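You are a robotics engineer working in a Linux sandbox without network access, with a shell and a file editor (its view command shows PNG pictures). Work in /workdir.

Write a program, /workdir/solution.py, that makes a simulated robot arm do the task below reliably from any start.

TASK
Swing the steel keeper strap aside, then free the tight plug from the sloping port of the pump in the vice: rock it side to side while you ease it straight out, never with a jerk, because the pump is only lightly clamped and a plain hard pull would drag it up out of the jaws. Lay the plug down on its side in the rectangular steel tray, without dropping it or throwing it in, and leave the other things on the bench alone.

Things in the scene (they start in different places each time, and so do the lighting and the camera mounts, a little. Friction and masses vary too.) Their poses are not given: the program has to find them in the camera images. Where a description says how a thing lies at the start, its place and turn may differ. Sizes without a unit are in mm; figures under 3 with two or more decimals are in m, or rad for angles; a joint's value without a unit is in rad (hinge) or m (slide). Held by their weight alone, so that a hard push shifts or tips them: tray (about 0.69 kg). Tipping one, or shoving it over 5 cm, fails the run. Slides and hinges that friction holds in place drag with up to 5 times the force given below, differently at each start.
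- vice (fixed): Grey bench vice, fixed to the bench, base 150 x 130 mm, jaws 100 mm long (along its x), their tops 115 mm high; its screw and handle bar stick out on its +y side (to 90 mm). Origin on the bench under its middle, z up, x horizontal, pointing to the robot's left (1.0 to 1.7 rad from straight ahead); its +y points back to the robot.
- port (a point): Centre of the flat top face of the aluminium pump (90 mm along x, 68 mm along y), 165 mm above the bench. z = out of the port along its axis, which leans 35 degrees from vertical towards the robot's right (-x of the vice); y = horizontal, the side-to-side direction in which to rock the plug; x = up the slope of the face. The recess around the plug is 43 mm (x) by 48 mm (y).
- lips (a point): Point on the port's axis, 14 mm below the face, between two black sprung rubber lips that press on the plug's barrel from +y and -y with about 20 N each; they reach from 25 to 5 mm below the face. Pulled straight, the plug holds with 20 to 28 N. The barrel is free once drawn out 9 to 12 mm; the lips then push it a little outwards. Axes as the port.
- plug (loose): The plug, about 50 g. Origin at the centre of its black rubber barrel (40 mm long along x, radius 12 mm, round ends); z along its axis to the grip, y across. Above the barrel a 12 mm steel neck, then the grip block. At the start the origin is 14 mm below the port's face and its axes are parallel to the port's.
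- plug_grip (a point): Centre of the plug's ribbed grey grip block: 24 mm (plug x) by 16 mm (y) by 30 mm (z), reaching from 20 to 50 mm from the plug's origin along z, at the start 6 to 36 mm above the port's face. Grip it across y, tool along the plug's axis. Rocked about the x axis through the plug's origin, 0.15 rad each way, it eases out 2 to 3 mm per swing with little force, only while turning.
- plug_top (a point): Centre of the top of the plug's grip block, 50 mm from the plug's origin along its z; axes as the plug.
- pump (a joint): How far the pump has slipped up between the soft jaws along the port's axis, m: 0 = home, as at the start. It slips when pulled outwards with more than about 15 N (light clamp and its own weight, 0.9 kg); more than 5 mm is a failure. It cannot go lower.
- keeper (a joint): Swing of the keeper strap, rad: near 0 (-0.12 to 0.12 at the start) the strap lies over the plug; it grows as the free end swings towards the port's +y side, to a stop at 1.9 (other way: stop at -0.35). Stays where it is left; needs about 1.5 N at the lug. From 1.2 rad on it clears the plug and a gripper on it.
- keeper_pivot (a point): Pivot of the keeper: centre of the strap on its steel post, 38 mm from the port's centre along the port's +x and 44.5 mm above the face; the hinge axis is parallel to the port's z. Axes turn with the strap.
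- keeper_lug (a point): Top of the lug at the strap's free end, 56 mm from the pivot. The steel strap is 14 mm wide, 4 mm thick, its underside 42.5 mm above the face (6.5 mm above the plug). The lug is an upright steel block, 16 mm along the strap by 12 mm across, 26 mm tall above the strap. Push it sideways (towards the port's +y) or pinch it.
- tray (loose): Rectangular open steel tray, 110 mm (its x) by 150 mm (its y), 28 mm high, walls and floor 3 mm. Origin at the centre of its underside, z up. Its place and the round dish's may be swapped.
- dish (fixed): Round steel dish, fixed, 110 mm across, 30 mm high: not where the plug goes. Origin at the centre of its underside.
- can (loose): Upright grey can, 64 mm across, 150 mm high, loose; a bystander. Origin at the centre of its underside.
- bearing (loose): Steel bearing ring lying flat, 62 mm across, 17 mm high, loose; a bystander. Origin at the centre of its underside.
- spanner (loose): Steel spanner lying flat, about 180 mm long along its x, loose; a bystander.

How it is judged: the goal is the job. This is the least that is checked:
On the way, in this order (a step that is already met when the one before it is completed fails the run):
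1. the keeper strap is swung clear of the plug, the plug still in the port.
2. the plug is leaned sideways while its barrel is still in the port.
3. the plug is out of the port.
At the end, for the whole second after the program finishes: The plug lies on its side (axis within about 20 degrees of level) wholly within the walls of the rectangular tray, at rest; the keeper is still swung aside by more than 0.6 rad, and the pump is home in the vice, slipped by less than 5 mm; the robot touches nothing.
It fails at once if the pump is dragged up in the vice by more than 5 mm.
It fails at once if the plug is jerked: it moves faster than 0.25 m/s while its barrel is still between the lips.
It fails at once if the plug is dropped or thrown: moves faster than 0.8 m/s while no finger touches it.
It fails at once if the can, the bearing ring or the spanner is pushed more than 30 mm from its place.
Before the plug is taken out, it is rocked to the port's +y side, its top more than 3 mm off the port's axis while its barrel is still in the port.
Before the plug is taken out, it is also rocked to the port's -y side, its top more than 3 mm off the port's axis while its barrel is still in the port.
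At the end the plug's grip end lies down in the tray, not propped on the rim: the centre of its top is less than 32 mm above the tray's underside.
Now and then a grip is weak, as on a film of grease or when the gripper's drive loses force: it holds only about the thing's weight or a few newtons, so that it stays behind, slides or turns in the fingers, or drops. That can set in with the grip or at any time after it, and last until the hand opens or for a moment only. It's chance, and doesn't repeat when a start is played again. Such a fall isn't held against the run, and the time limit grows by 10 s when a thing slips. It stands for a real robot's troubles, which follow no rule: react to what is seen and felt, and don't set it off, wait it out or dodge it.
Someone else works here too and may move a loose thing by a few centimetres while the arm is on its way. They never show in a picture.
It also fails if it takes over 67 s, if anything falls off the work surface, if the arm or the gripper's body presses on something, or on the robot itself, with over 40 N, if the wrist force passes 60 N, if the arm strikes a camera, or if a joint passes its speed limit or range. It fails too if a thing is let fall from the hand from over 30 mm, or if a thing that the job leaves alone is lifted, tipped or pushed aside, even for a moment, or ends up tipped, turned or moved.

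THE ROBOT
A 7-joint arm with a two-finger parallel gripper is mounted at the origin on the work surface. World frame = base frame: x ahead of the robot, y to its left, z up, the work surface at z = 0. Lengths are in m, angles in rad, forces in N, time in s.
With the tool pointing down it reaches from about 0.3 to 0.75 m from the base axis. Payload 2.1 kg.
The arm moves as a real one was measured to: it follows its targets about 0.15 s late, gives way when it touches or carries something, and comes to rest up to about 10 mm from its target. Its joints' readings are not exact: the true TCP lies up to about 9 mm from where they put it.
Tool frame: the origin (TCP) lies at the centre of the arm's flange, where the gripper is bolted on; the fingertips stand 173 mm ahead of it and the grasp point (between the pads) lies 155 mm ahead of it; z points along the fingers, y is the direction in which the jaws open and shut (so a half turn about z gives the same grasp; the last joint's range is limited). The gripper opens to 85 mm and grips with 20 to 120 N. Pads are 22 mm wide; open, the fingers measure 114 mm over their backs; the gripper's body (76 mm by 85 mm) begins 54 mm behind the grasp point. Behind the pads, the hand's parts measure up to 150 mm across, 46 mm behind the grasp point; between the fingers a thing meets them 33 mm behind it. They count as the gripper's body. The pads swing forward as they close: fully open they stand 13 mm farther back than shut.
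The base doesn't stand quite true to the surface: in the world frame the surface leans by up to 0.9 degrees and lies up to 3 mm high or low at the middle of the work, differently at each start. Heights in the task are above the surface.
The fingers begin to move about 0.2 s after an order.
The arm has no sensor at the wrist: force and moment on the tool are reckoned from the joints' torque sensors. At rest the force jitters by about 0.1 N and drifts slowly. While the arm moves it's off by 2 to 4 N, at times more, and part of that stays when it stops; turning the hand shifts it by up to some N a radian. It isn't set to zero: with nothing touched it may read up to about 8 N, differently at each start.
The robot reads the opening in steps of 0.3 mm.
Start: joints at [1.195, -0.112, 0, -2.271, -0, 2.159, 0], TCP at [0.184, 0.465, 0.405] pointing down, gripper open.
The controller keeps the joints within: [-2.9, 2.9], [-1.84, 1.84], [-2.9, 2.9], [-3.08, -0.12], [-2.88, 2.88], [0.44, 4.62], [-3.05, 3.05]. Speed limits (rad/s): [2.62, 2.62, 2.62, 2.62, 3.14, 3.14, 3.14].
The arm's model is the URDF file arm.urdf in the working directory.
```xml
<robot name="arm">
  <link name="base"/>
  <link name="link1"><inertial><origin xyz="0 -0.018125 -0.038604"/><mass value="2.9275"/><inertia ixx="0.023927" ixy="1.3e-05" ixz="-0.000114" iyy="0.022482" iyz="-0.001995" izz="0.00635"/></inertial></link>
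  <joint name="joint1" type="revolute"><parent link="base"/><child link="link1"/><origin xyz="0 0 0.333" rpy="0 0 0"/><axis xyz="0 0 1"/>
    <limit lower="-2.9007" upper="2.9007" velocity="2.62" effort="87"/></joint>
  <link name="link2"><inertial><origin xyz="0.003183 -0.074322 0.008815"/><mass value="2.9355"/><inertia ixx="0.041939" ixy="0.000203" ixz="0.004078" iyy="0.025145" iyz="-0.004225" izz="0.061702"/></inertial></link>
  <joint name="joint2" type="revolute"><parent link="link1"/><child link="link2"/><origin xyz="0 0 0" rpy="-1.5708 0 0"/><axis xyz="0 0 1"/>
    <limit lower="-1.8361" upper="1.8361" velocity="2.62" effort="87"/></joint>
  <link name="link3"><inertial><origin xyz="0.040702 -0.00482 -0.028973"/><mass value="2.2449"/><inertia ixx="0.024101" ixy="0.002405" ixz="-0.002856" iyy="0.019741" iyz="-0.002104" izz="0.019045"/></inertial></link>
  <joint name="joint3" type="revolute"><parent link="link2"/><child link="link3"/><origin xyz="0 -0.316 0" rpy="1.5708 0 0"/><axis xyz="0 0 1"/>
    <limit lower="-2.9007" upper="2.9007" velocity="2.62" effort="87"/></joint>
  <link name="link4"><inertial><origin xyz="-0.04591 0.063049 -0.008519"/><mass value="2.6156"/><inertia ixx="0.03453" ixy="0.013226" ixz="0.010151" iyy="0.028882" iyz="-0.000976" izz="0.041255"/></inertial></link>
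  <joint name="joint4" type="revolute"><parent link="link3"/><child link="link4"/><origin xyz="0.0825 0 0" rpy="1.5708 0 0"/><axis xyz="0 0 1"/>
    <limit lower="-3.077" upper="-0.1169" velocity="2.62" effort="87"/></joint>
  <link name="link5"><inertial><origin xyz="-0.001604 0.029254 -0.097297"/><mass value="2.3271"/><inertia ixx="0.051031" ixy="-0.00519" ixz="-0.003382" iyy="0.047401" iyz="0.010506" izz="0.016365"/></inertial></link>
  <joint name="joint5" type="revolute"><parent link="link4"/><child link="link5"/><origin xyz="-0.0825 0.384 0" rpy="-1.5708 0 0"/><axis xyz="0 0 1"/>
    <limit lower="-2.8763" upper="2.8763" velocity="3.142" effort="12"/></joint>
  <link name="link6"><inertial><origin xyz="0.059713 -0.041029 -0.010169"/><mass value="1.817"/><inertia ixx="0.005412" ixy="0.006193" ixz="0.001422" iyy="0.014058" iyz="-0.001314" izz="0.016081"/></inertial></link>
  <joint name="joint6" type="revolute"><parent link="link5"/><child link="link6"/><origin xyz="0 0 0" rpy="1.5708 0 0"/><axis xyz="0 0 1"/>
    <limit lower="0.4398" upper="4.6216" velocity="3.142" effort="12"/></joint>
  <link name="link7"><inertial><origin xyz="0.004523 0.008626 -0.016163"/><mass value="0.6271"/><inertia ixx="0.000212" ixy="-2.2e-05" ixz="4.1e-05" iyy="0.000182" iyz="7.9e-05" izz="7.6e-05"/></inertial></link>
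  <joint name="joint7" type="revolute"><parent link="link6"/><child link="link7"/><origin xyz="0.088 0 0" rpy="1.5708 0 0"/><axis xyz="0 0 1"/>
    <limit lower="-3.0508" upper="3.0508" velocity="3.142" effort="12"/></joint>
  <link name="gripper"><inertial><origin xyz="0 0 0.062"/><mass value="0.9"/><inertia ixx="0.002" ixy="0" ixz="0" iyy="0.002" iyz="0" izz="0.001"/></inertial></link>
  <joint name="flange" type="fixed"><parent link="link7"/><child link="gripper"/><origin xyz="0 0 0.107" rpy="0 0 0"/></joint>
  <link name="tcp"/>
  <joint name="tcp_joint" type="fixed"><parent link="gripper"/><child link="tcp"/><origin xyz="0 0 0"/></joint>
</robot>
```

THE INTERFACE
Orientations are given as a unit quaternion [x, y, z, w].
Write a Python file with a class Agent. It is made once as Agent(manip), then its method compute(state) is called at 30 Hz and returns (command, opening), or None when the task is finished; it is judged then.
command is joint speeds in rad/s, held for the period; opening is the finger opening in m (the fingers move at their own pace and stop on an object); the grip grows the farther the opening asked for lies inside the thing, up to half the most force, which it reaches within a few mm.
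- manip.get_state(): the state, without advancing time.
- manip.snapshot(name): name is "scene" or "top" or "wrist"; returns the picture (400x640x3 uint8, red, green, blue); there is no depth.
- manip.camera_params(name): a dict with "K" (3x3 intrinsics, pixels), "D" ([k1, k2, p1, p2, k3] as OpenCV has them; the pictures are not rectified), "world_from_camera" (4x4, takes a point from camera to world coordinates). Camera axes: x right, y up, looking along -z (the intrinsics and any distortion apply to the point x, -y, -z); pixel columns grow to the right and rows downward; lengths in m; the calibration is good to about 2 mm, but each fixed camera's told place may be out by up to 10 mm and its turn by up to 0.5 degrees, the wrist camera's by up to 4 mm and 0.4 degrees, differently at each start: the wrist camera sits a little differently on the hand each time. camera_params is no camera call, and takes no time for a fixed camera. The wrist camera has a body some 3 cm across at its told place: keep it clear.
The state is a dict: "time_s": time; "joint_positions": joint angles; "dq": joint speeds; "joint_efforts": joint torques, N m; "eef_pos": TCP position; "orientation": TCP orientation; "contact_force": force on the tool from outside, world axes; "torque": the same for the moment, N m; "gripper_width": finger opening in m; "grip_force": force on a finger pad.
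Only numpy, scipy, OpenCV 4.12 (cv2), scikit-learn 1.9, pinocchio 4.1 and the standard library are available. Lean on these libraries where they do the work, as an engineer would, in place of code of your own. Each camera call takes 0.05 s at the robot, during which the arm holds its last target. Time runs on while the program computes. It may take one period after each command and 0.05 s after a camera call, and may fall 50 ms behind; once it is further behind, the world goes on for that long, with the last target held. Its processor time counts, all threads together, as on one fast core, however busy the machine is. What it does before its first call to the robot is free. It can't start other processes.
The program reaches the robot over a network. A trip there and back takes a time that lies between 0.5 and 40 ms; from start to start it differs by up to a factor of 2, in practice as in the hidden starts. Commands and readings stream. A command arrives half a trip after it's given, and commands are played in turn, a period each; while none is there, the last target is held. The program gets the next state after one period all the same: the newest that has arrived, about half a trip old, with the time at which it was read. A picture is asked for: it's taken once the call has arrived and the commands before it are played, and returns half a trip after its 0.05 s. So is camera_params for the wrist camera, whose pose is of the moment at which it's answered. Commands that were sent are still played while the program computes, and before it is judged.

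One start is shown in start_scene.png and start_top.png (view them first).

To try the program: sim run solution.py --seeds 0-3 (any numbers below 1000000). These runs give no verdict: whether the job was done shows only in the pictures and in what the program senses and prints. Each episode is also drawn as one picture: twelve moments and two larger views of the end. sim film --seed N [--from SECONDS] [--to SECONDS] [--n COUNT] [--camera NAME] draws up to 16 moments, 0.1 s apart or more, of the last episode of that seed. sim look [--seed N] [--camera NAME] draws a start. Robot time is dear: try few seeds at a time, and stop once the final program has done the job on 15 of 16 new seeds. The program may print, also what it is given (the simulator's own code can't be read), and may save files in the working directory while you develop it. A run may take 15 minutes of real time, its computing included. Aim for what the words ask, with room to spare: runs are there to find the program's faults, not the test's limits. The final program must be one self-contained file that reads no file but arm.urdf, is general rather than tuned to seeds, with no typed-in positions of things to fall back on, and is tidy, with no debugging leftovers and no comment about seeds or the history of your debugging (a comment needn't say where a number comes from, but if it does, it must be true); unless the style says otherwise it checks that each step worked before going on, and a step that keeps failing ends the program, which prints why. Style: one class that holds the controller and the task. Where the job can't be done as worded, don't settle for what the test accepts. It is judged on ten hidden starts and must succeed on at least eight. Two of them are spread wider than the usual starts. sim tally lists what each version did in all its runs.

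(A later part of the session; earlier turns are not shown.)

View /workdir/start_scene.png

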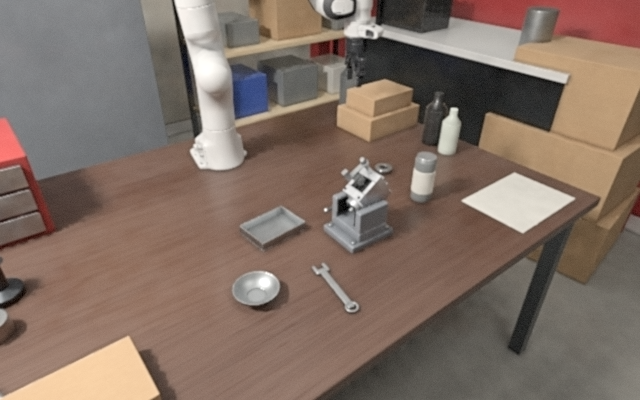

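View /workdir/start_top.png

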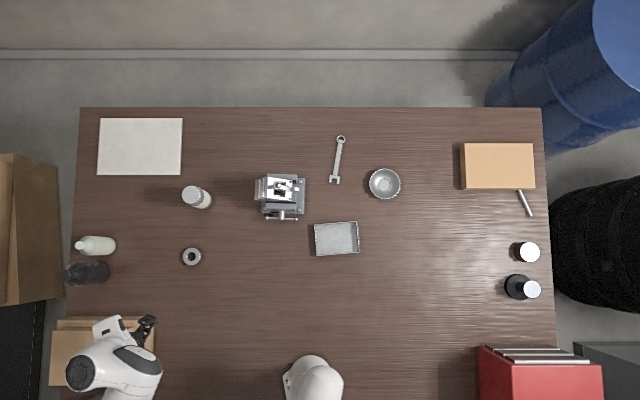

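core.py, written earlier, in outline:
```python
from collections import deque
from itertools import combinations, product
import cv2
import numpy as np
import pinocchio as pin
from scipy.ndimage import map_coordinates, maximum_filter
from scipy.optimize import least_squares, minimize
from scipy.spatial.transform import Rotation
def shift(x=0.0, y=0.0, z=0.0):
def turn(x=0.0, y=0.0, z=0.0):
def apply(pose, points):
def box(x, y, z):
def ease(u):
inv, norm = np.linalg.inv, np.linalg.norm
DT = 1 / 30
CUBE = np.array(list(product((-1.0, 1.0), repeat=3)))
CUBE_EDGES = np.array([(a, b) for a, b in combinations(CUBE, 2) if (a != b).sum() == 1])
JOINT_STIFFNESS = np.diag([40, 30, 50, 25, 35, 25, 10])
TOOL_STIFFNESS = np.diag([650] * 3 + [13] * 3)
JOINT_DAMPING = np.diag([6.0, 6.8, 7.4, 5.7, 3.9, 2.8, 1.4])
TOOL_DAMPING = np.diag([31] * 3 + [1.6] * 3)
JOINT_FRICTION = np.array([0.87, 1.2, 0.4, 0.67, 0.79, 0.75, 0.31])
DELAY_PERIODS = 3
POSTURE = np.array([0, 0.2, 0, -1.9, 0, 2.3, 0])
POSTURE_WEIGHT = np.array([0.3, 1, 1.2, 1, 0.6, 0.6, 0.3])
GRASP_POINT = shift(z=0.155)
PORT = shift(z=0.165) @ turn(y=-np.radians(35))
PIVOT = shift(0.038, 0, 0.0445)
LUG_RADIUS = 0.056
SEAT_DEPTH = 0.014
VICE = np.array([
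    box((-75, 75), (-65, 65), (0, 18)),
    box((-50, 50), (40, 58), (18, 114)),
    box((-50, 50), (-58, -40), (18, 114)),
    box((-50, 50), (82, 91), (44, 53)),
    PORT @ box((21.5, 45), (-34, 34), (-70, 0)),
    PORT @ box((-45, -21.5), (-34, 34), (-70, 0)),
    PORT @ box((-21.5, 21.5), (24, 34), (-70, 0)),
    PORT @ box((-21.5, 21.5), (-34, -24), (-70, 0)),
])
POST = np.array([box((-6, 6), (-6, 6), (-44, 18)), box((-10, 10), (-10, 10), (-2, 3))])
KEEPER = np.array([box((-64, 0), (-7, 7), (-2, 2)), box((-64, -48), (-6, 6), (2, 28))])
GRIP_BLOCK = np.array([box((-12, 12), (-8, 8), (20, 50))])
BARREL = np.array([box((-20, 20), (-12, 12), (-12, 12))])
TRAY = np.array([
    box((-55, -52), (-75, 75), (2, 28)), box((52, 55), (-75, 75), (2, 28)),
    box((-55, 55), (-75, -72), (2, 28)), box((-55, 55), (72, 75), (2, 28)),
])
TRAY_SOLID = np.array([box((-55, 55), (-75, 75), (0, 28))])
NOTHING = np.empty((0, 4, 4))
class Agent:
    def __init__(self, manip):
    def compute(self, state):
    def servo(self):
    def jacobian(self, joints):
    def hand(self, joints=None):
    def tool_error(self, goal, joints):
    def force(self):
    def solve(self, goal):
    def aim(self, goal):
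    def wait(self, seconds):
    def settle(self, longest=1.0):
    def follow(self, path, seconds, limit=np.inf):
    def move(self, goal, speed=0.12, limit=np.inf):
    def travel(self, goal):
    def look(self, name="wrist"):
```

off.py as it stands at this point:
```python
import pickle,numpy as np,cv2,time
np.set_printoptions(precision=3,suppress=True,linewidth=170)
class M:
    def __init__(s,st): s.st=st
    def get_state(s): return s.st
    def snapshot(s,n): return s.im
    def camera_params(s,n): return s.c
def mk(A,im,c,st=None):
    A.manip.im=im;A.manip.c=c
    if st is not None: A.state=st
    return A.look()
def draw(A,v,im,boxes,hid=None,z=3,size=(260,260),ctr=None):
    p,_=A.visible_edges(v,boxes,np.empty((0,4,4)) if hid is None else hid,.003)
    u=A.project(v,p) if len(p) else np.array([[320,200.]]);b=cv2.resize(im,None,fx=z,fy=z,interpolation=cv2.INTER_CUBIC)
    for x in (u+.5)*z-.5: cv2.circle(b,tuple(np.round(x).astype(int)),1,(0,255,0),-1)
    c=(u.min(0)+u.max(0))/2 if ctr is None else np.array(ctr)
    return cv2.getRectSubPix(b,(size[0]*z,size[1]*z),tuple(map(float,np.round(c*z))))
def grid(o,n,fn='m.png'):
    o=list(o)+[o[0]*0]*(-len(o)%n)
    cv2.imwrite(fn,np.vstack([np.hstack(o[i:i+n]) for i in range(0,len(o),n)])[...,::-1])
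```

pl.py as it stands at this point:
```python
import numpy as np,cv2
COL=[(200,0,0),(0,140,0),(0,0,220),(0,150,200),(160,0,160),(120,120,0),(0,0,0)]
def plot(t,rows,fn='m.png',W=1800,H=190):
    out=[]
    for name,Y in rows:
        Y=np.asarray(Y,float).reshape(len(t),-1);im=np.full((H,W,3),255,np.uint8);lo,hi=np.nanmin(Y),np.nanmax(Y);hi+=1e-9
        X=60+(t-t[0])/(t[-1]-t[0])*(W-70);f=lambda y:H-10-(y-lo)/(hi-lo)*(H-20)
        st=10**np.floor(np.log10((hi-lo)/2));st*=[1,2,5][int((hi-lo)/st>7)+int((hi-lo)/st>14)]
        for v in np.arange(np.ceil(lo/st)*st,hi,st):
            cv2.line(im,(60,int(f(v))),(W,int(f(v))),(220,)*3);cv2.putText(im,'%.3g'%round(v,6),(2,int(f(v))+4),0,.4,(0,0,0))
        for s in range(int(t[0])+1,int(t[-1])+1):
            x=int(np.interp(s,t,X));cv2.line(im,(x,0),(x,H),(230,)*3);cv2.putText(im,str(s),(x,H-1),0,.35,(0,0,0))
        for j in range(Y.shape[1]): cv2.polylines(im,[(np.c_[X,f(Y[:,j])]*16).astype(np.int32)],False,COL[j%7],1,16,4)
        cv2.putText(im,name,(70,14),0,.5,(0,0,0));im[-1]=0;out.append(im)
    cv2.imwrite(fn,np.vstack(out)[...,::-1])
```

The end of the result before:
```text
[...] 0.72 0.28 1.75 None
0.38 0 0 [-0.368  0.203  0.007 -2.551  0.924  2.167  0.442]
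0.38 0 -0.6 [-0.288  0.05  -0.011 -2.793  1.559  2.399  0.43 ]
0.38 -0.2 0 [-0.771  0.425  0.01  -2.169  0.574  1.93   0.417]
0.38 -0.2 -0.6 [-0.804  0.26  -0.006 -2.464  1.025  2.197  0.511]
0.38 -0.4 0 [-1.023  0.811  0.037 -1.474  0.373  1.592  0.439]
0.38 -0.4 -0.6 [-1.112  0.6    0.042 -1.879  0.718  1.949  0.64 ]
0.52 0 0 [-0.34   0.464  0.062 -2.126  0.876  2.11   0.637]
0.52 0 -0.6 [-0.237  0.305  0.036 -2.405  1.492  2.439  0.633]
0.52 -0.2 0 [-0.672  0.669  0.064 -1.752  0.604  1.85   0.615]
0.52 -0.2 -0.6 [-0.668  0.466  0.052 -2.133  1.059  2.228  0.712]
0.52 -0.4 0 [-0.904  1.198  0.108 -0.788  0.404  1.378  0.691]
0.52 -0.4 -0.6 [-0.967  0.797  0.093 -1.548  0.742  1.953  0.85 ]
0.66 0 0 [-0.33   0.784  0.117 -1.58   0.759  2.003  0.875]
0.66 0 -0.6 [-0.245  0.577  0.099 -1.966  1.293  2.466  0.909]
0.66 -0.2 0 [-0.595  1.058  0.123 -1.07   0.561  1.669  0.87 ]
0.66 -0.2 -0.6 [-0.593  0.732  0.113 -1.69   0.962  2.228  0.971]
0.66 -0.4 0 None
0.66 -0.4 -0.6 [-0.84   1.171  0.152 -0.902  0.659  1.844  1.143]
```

```bash
cd /workdir; sim run dev.py --seeds 2
```

```text
seed 2: ran (40.63 s, 1.24 s of it while the program computed)
  peaks (forces smoothed over 0.04 s; joint_speed as a share of its limit): {'wrist_N': 10.49, 'joint_speed': 0.4}; upsets: ['tray was moved 19 mm at 25.3 s']
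  printed:
    0.0 coarse [0.564 0.092] 0.785 [ 0.54  -0.113] 0.748
    4.1 vice [563.134  80.309 166.839] 0.527 -0.125
    8.8 True True
    11.8 vice [558.533  78.695 163.21 ] 0.482 1.7
    16.3 grip True 0.015 59.064 [1.844 2.695 1.047]
    20.4 rocked 4.0 0.017
    22.2 True
    24.4 tray 0 [ 0.535 -0.133  0.012] 0.562
    26.8 tray [ 0.548 -0.14   0.006] 0.456
    30.9 touch True [-0.001  0.     0.036] [-1.634 -0.942  1.713]
    tag 79962
seed 2 drawn, picture: /workdir/pics/film_6_2.png
1 run
```

```bash
cd /workdir; cat > an.py <<'E'
import sys
from core import *
from off import *
from pl import plot
d=pickle.load(open(f'd/r_{sys.argv[1]}.pkl','rb'));A=Agent(M(d['L'][0][0]))
a,b=map(float,sys.argv[2:4]);L=[l for l in d['L'] if a<l[0]['time_s']<b]
F=d['vice']@PORT@shift(z=-SEAT_DEPTH) if sys.argv[4]=='p' else d['tray']
O=shift(z=.04) if sys.argv[4]=='p' else shift()
t=np.array([l[0]['time_s'] for l in L]);H=np.array([inv(F)@A.hand(l[0]['joint_positions'])@O for l in L]);W=np.array([inv(F)@A.hand(l[1])@O for l in L]);W=np.r_[W[[0,0,0]],W[:-3]]
plot(t,[('pos',H[:,:3,3]*1e3),('err',(H-W)[:,:3,3]*1e3),('rot err',[pin.log3(h[:3,:3]@w[:3,:3].T) for h,w in zip(H,W)]),('lean',np.c_[H[:,1,2],W[:,1,2]]),('F',np.array([l[0]['contact_force'] for l in L])@F[:3,:3]),('w',[(min(l[3],.025)*1e3,min(.025,l[0]['gripper_width'])*1e3) for l in L]),('gf',[l[0]['grip_force'] for l in L])],'m2.png')
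o=[]
for v in d['V']:
    if a<v['st']['time_s']<b: im=v['im'].copy();cv2.putText(im,'%.1f %s'%(v['st']['time_s'],v['who'][-1]),(5,20),0,.6,(255,255,0),2);o.append(im)
grid(o,3)
E
python an.py 79962 1 23 p
```

View /workdir/m2.png

View /workdir/m.png

View /workdir/pics/film_6_2.png

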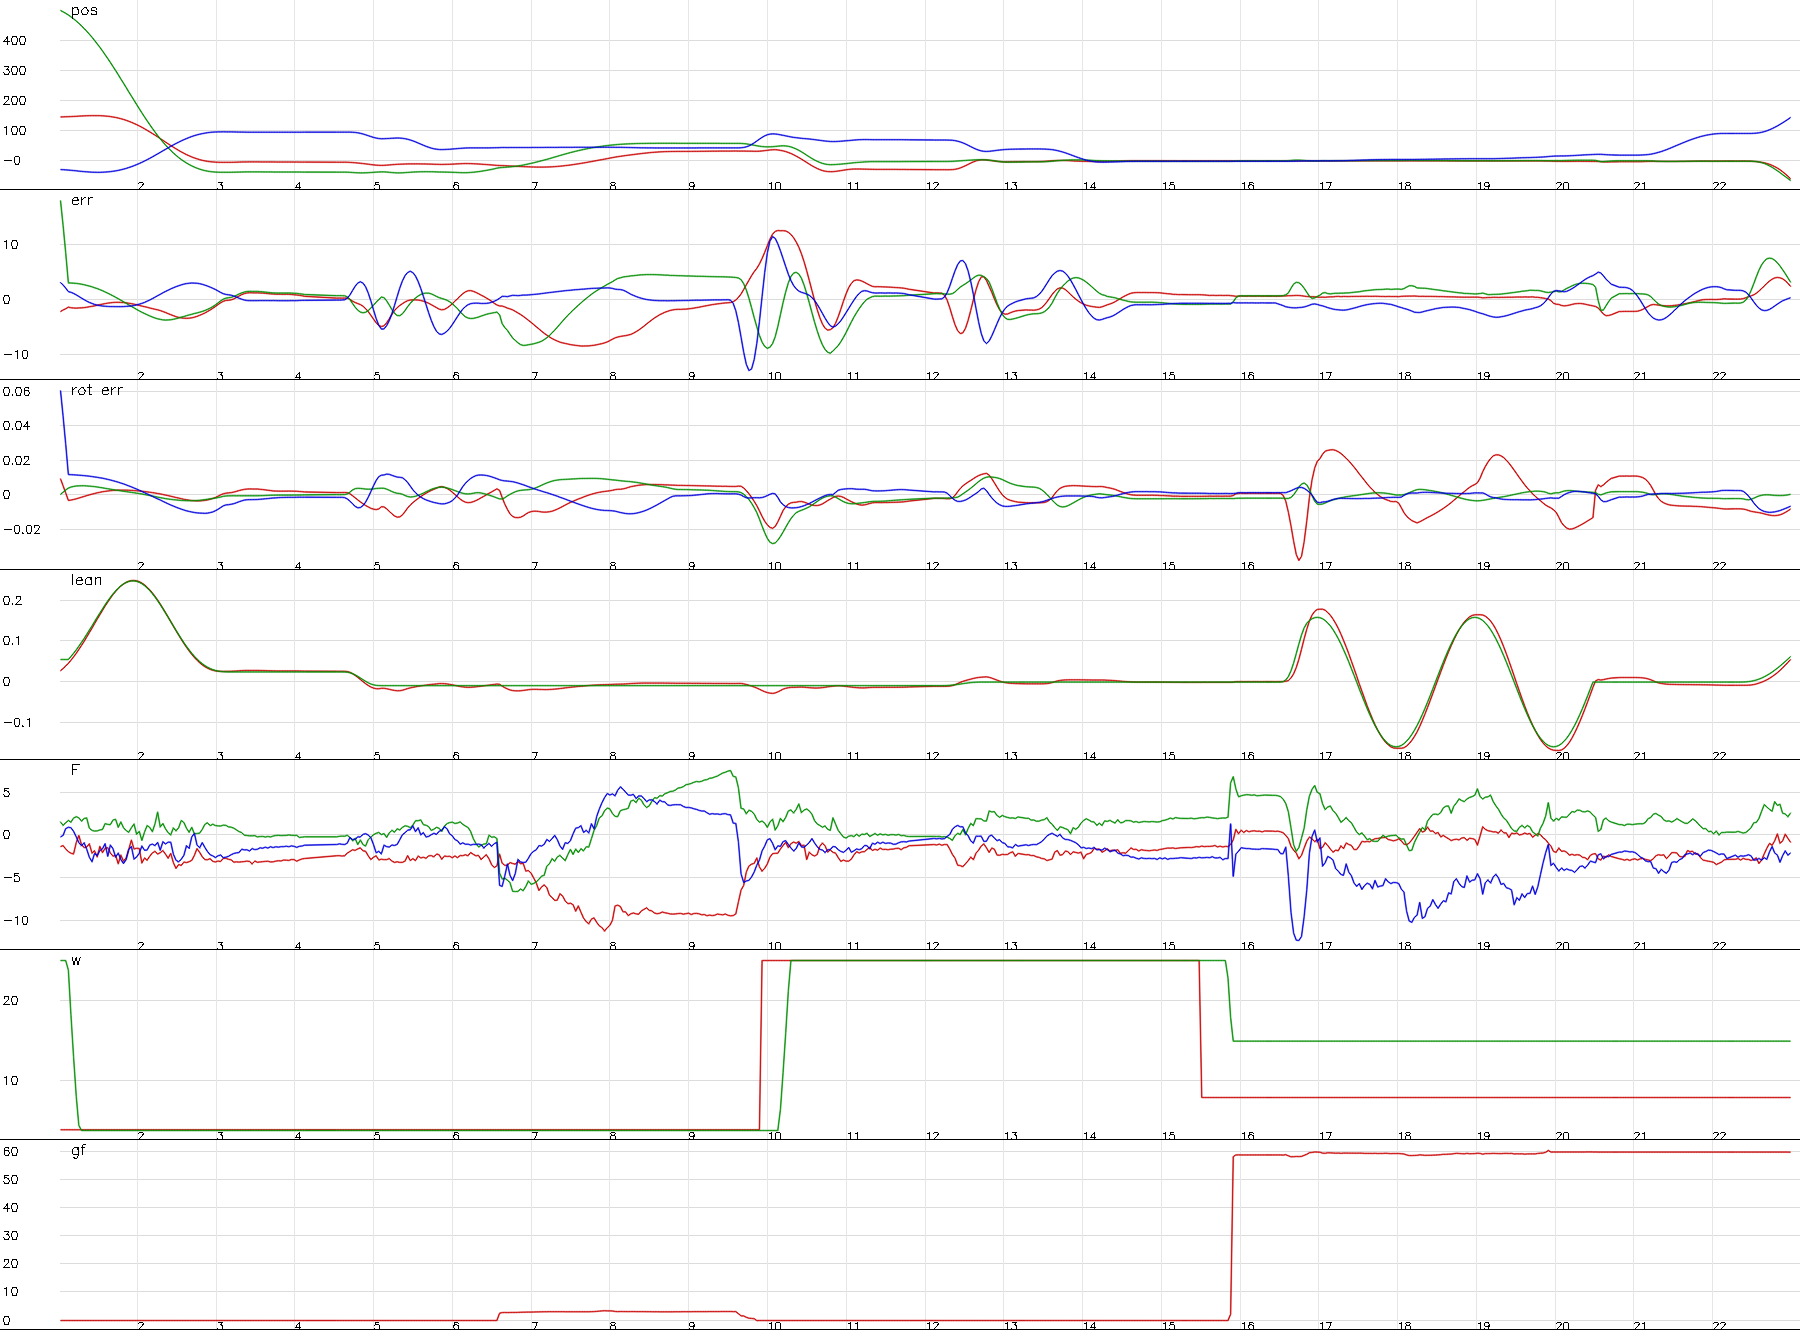

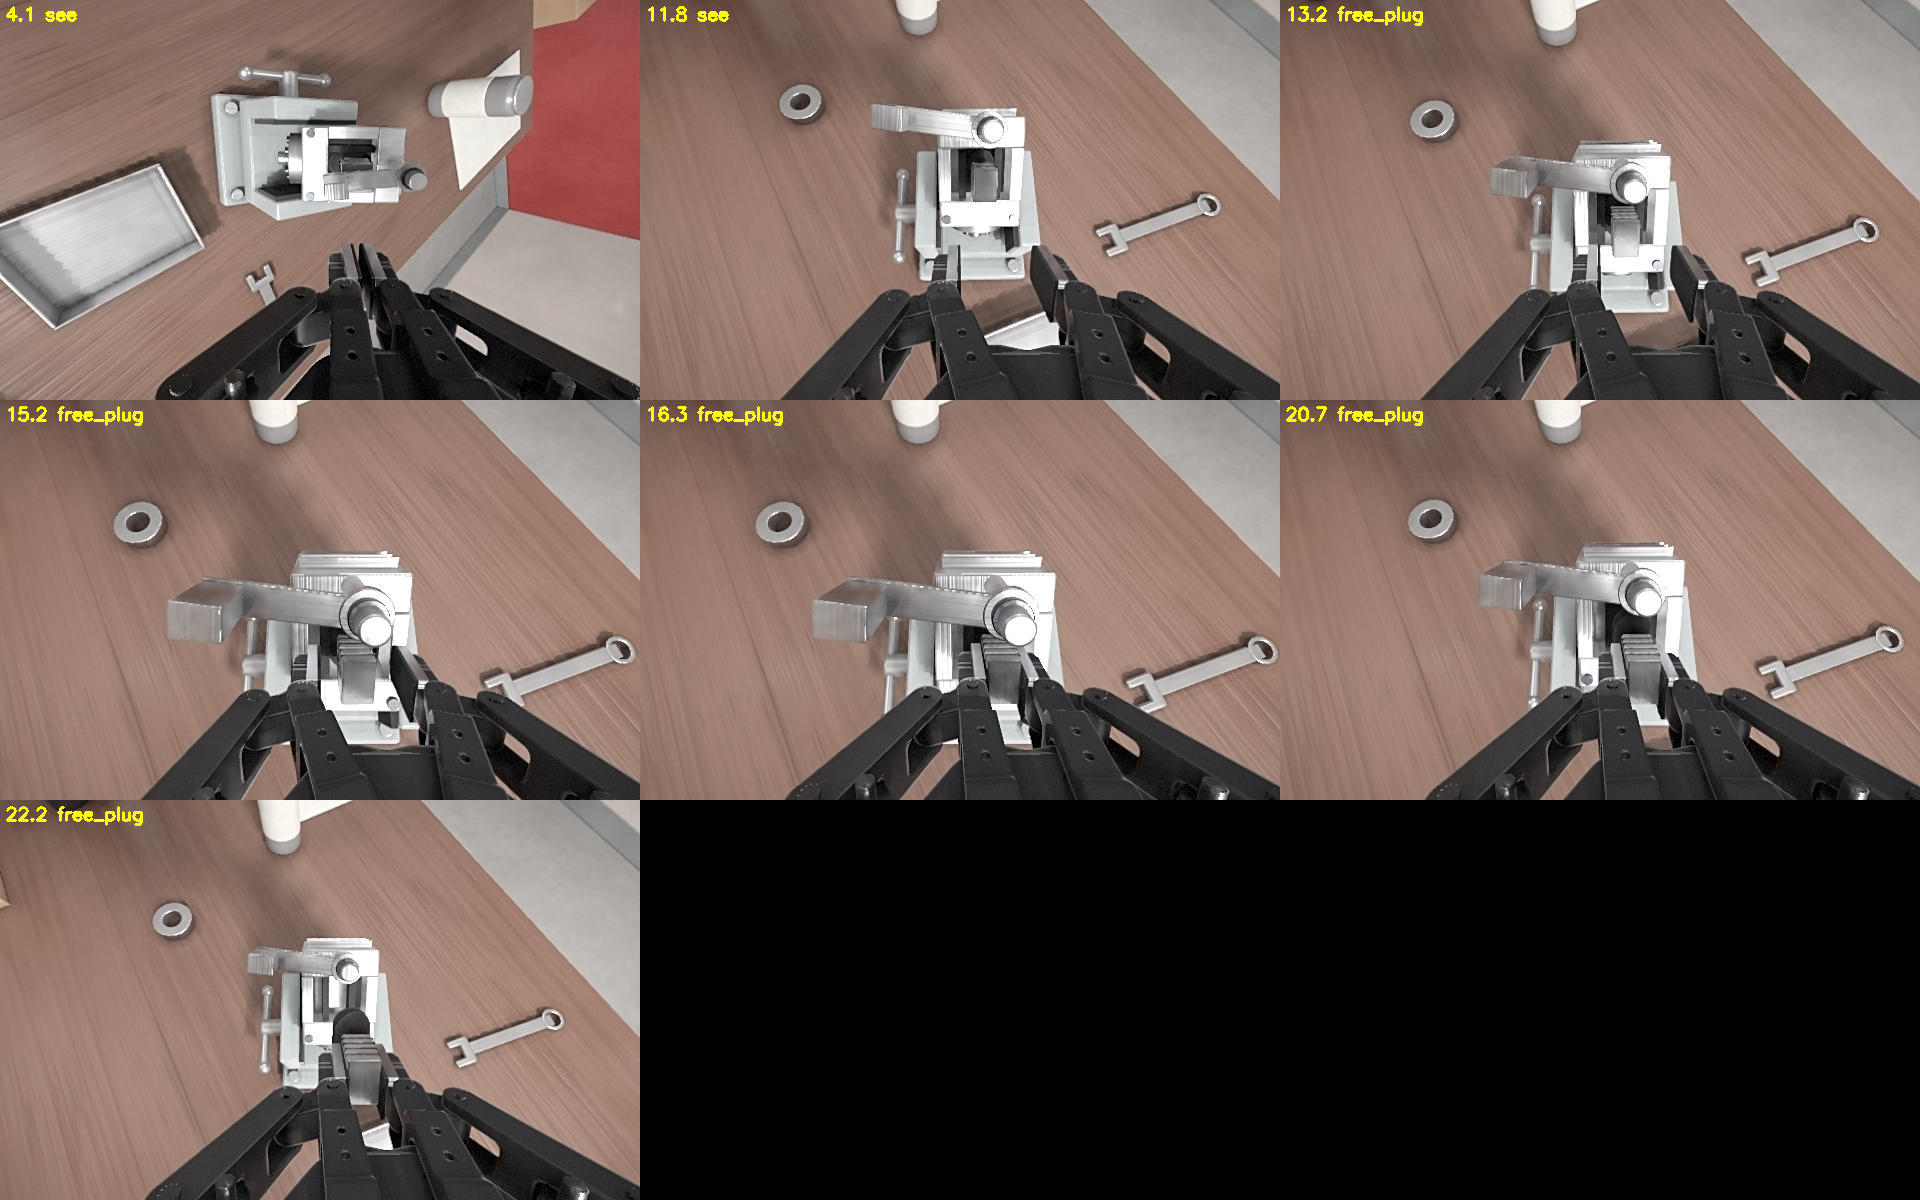

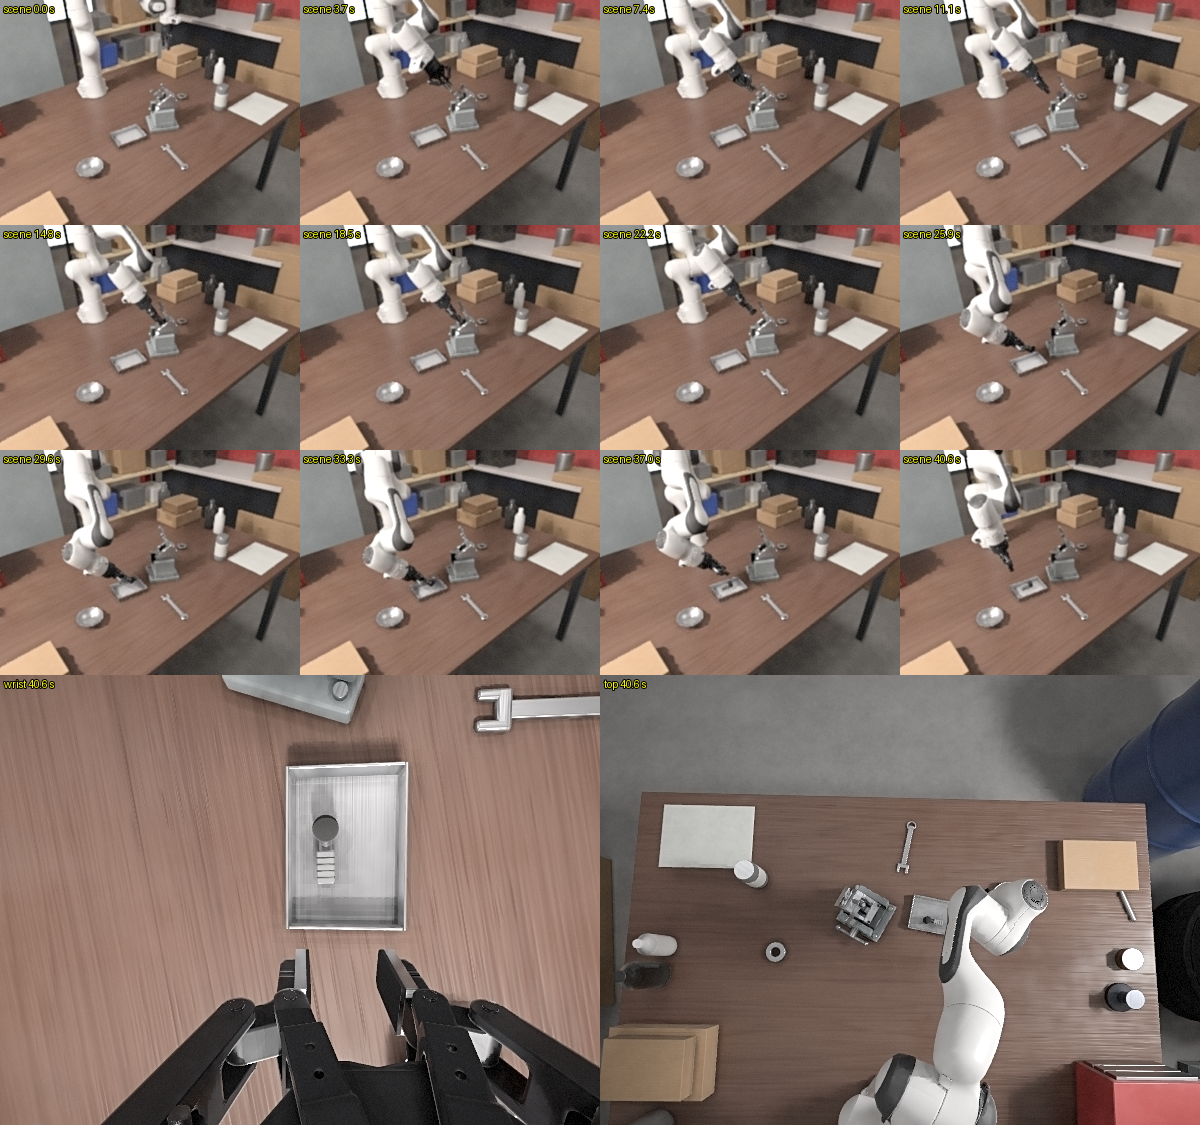

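```bash
cd /workdir; python an.py 79962 23.5 41 t
```

View /workdir/m2.png

View /workdir/m.png

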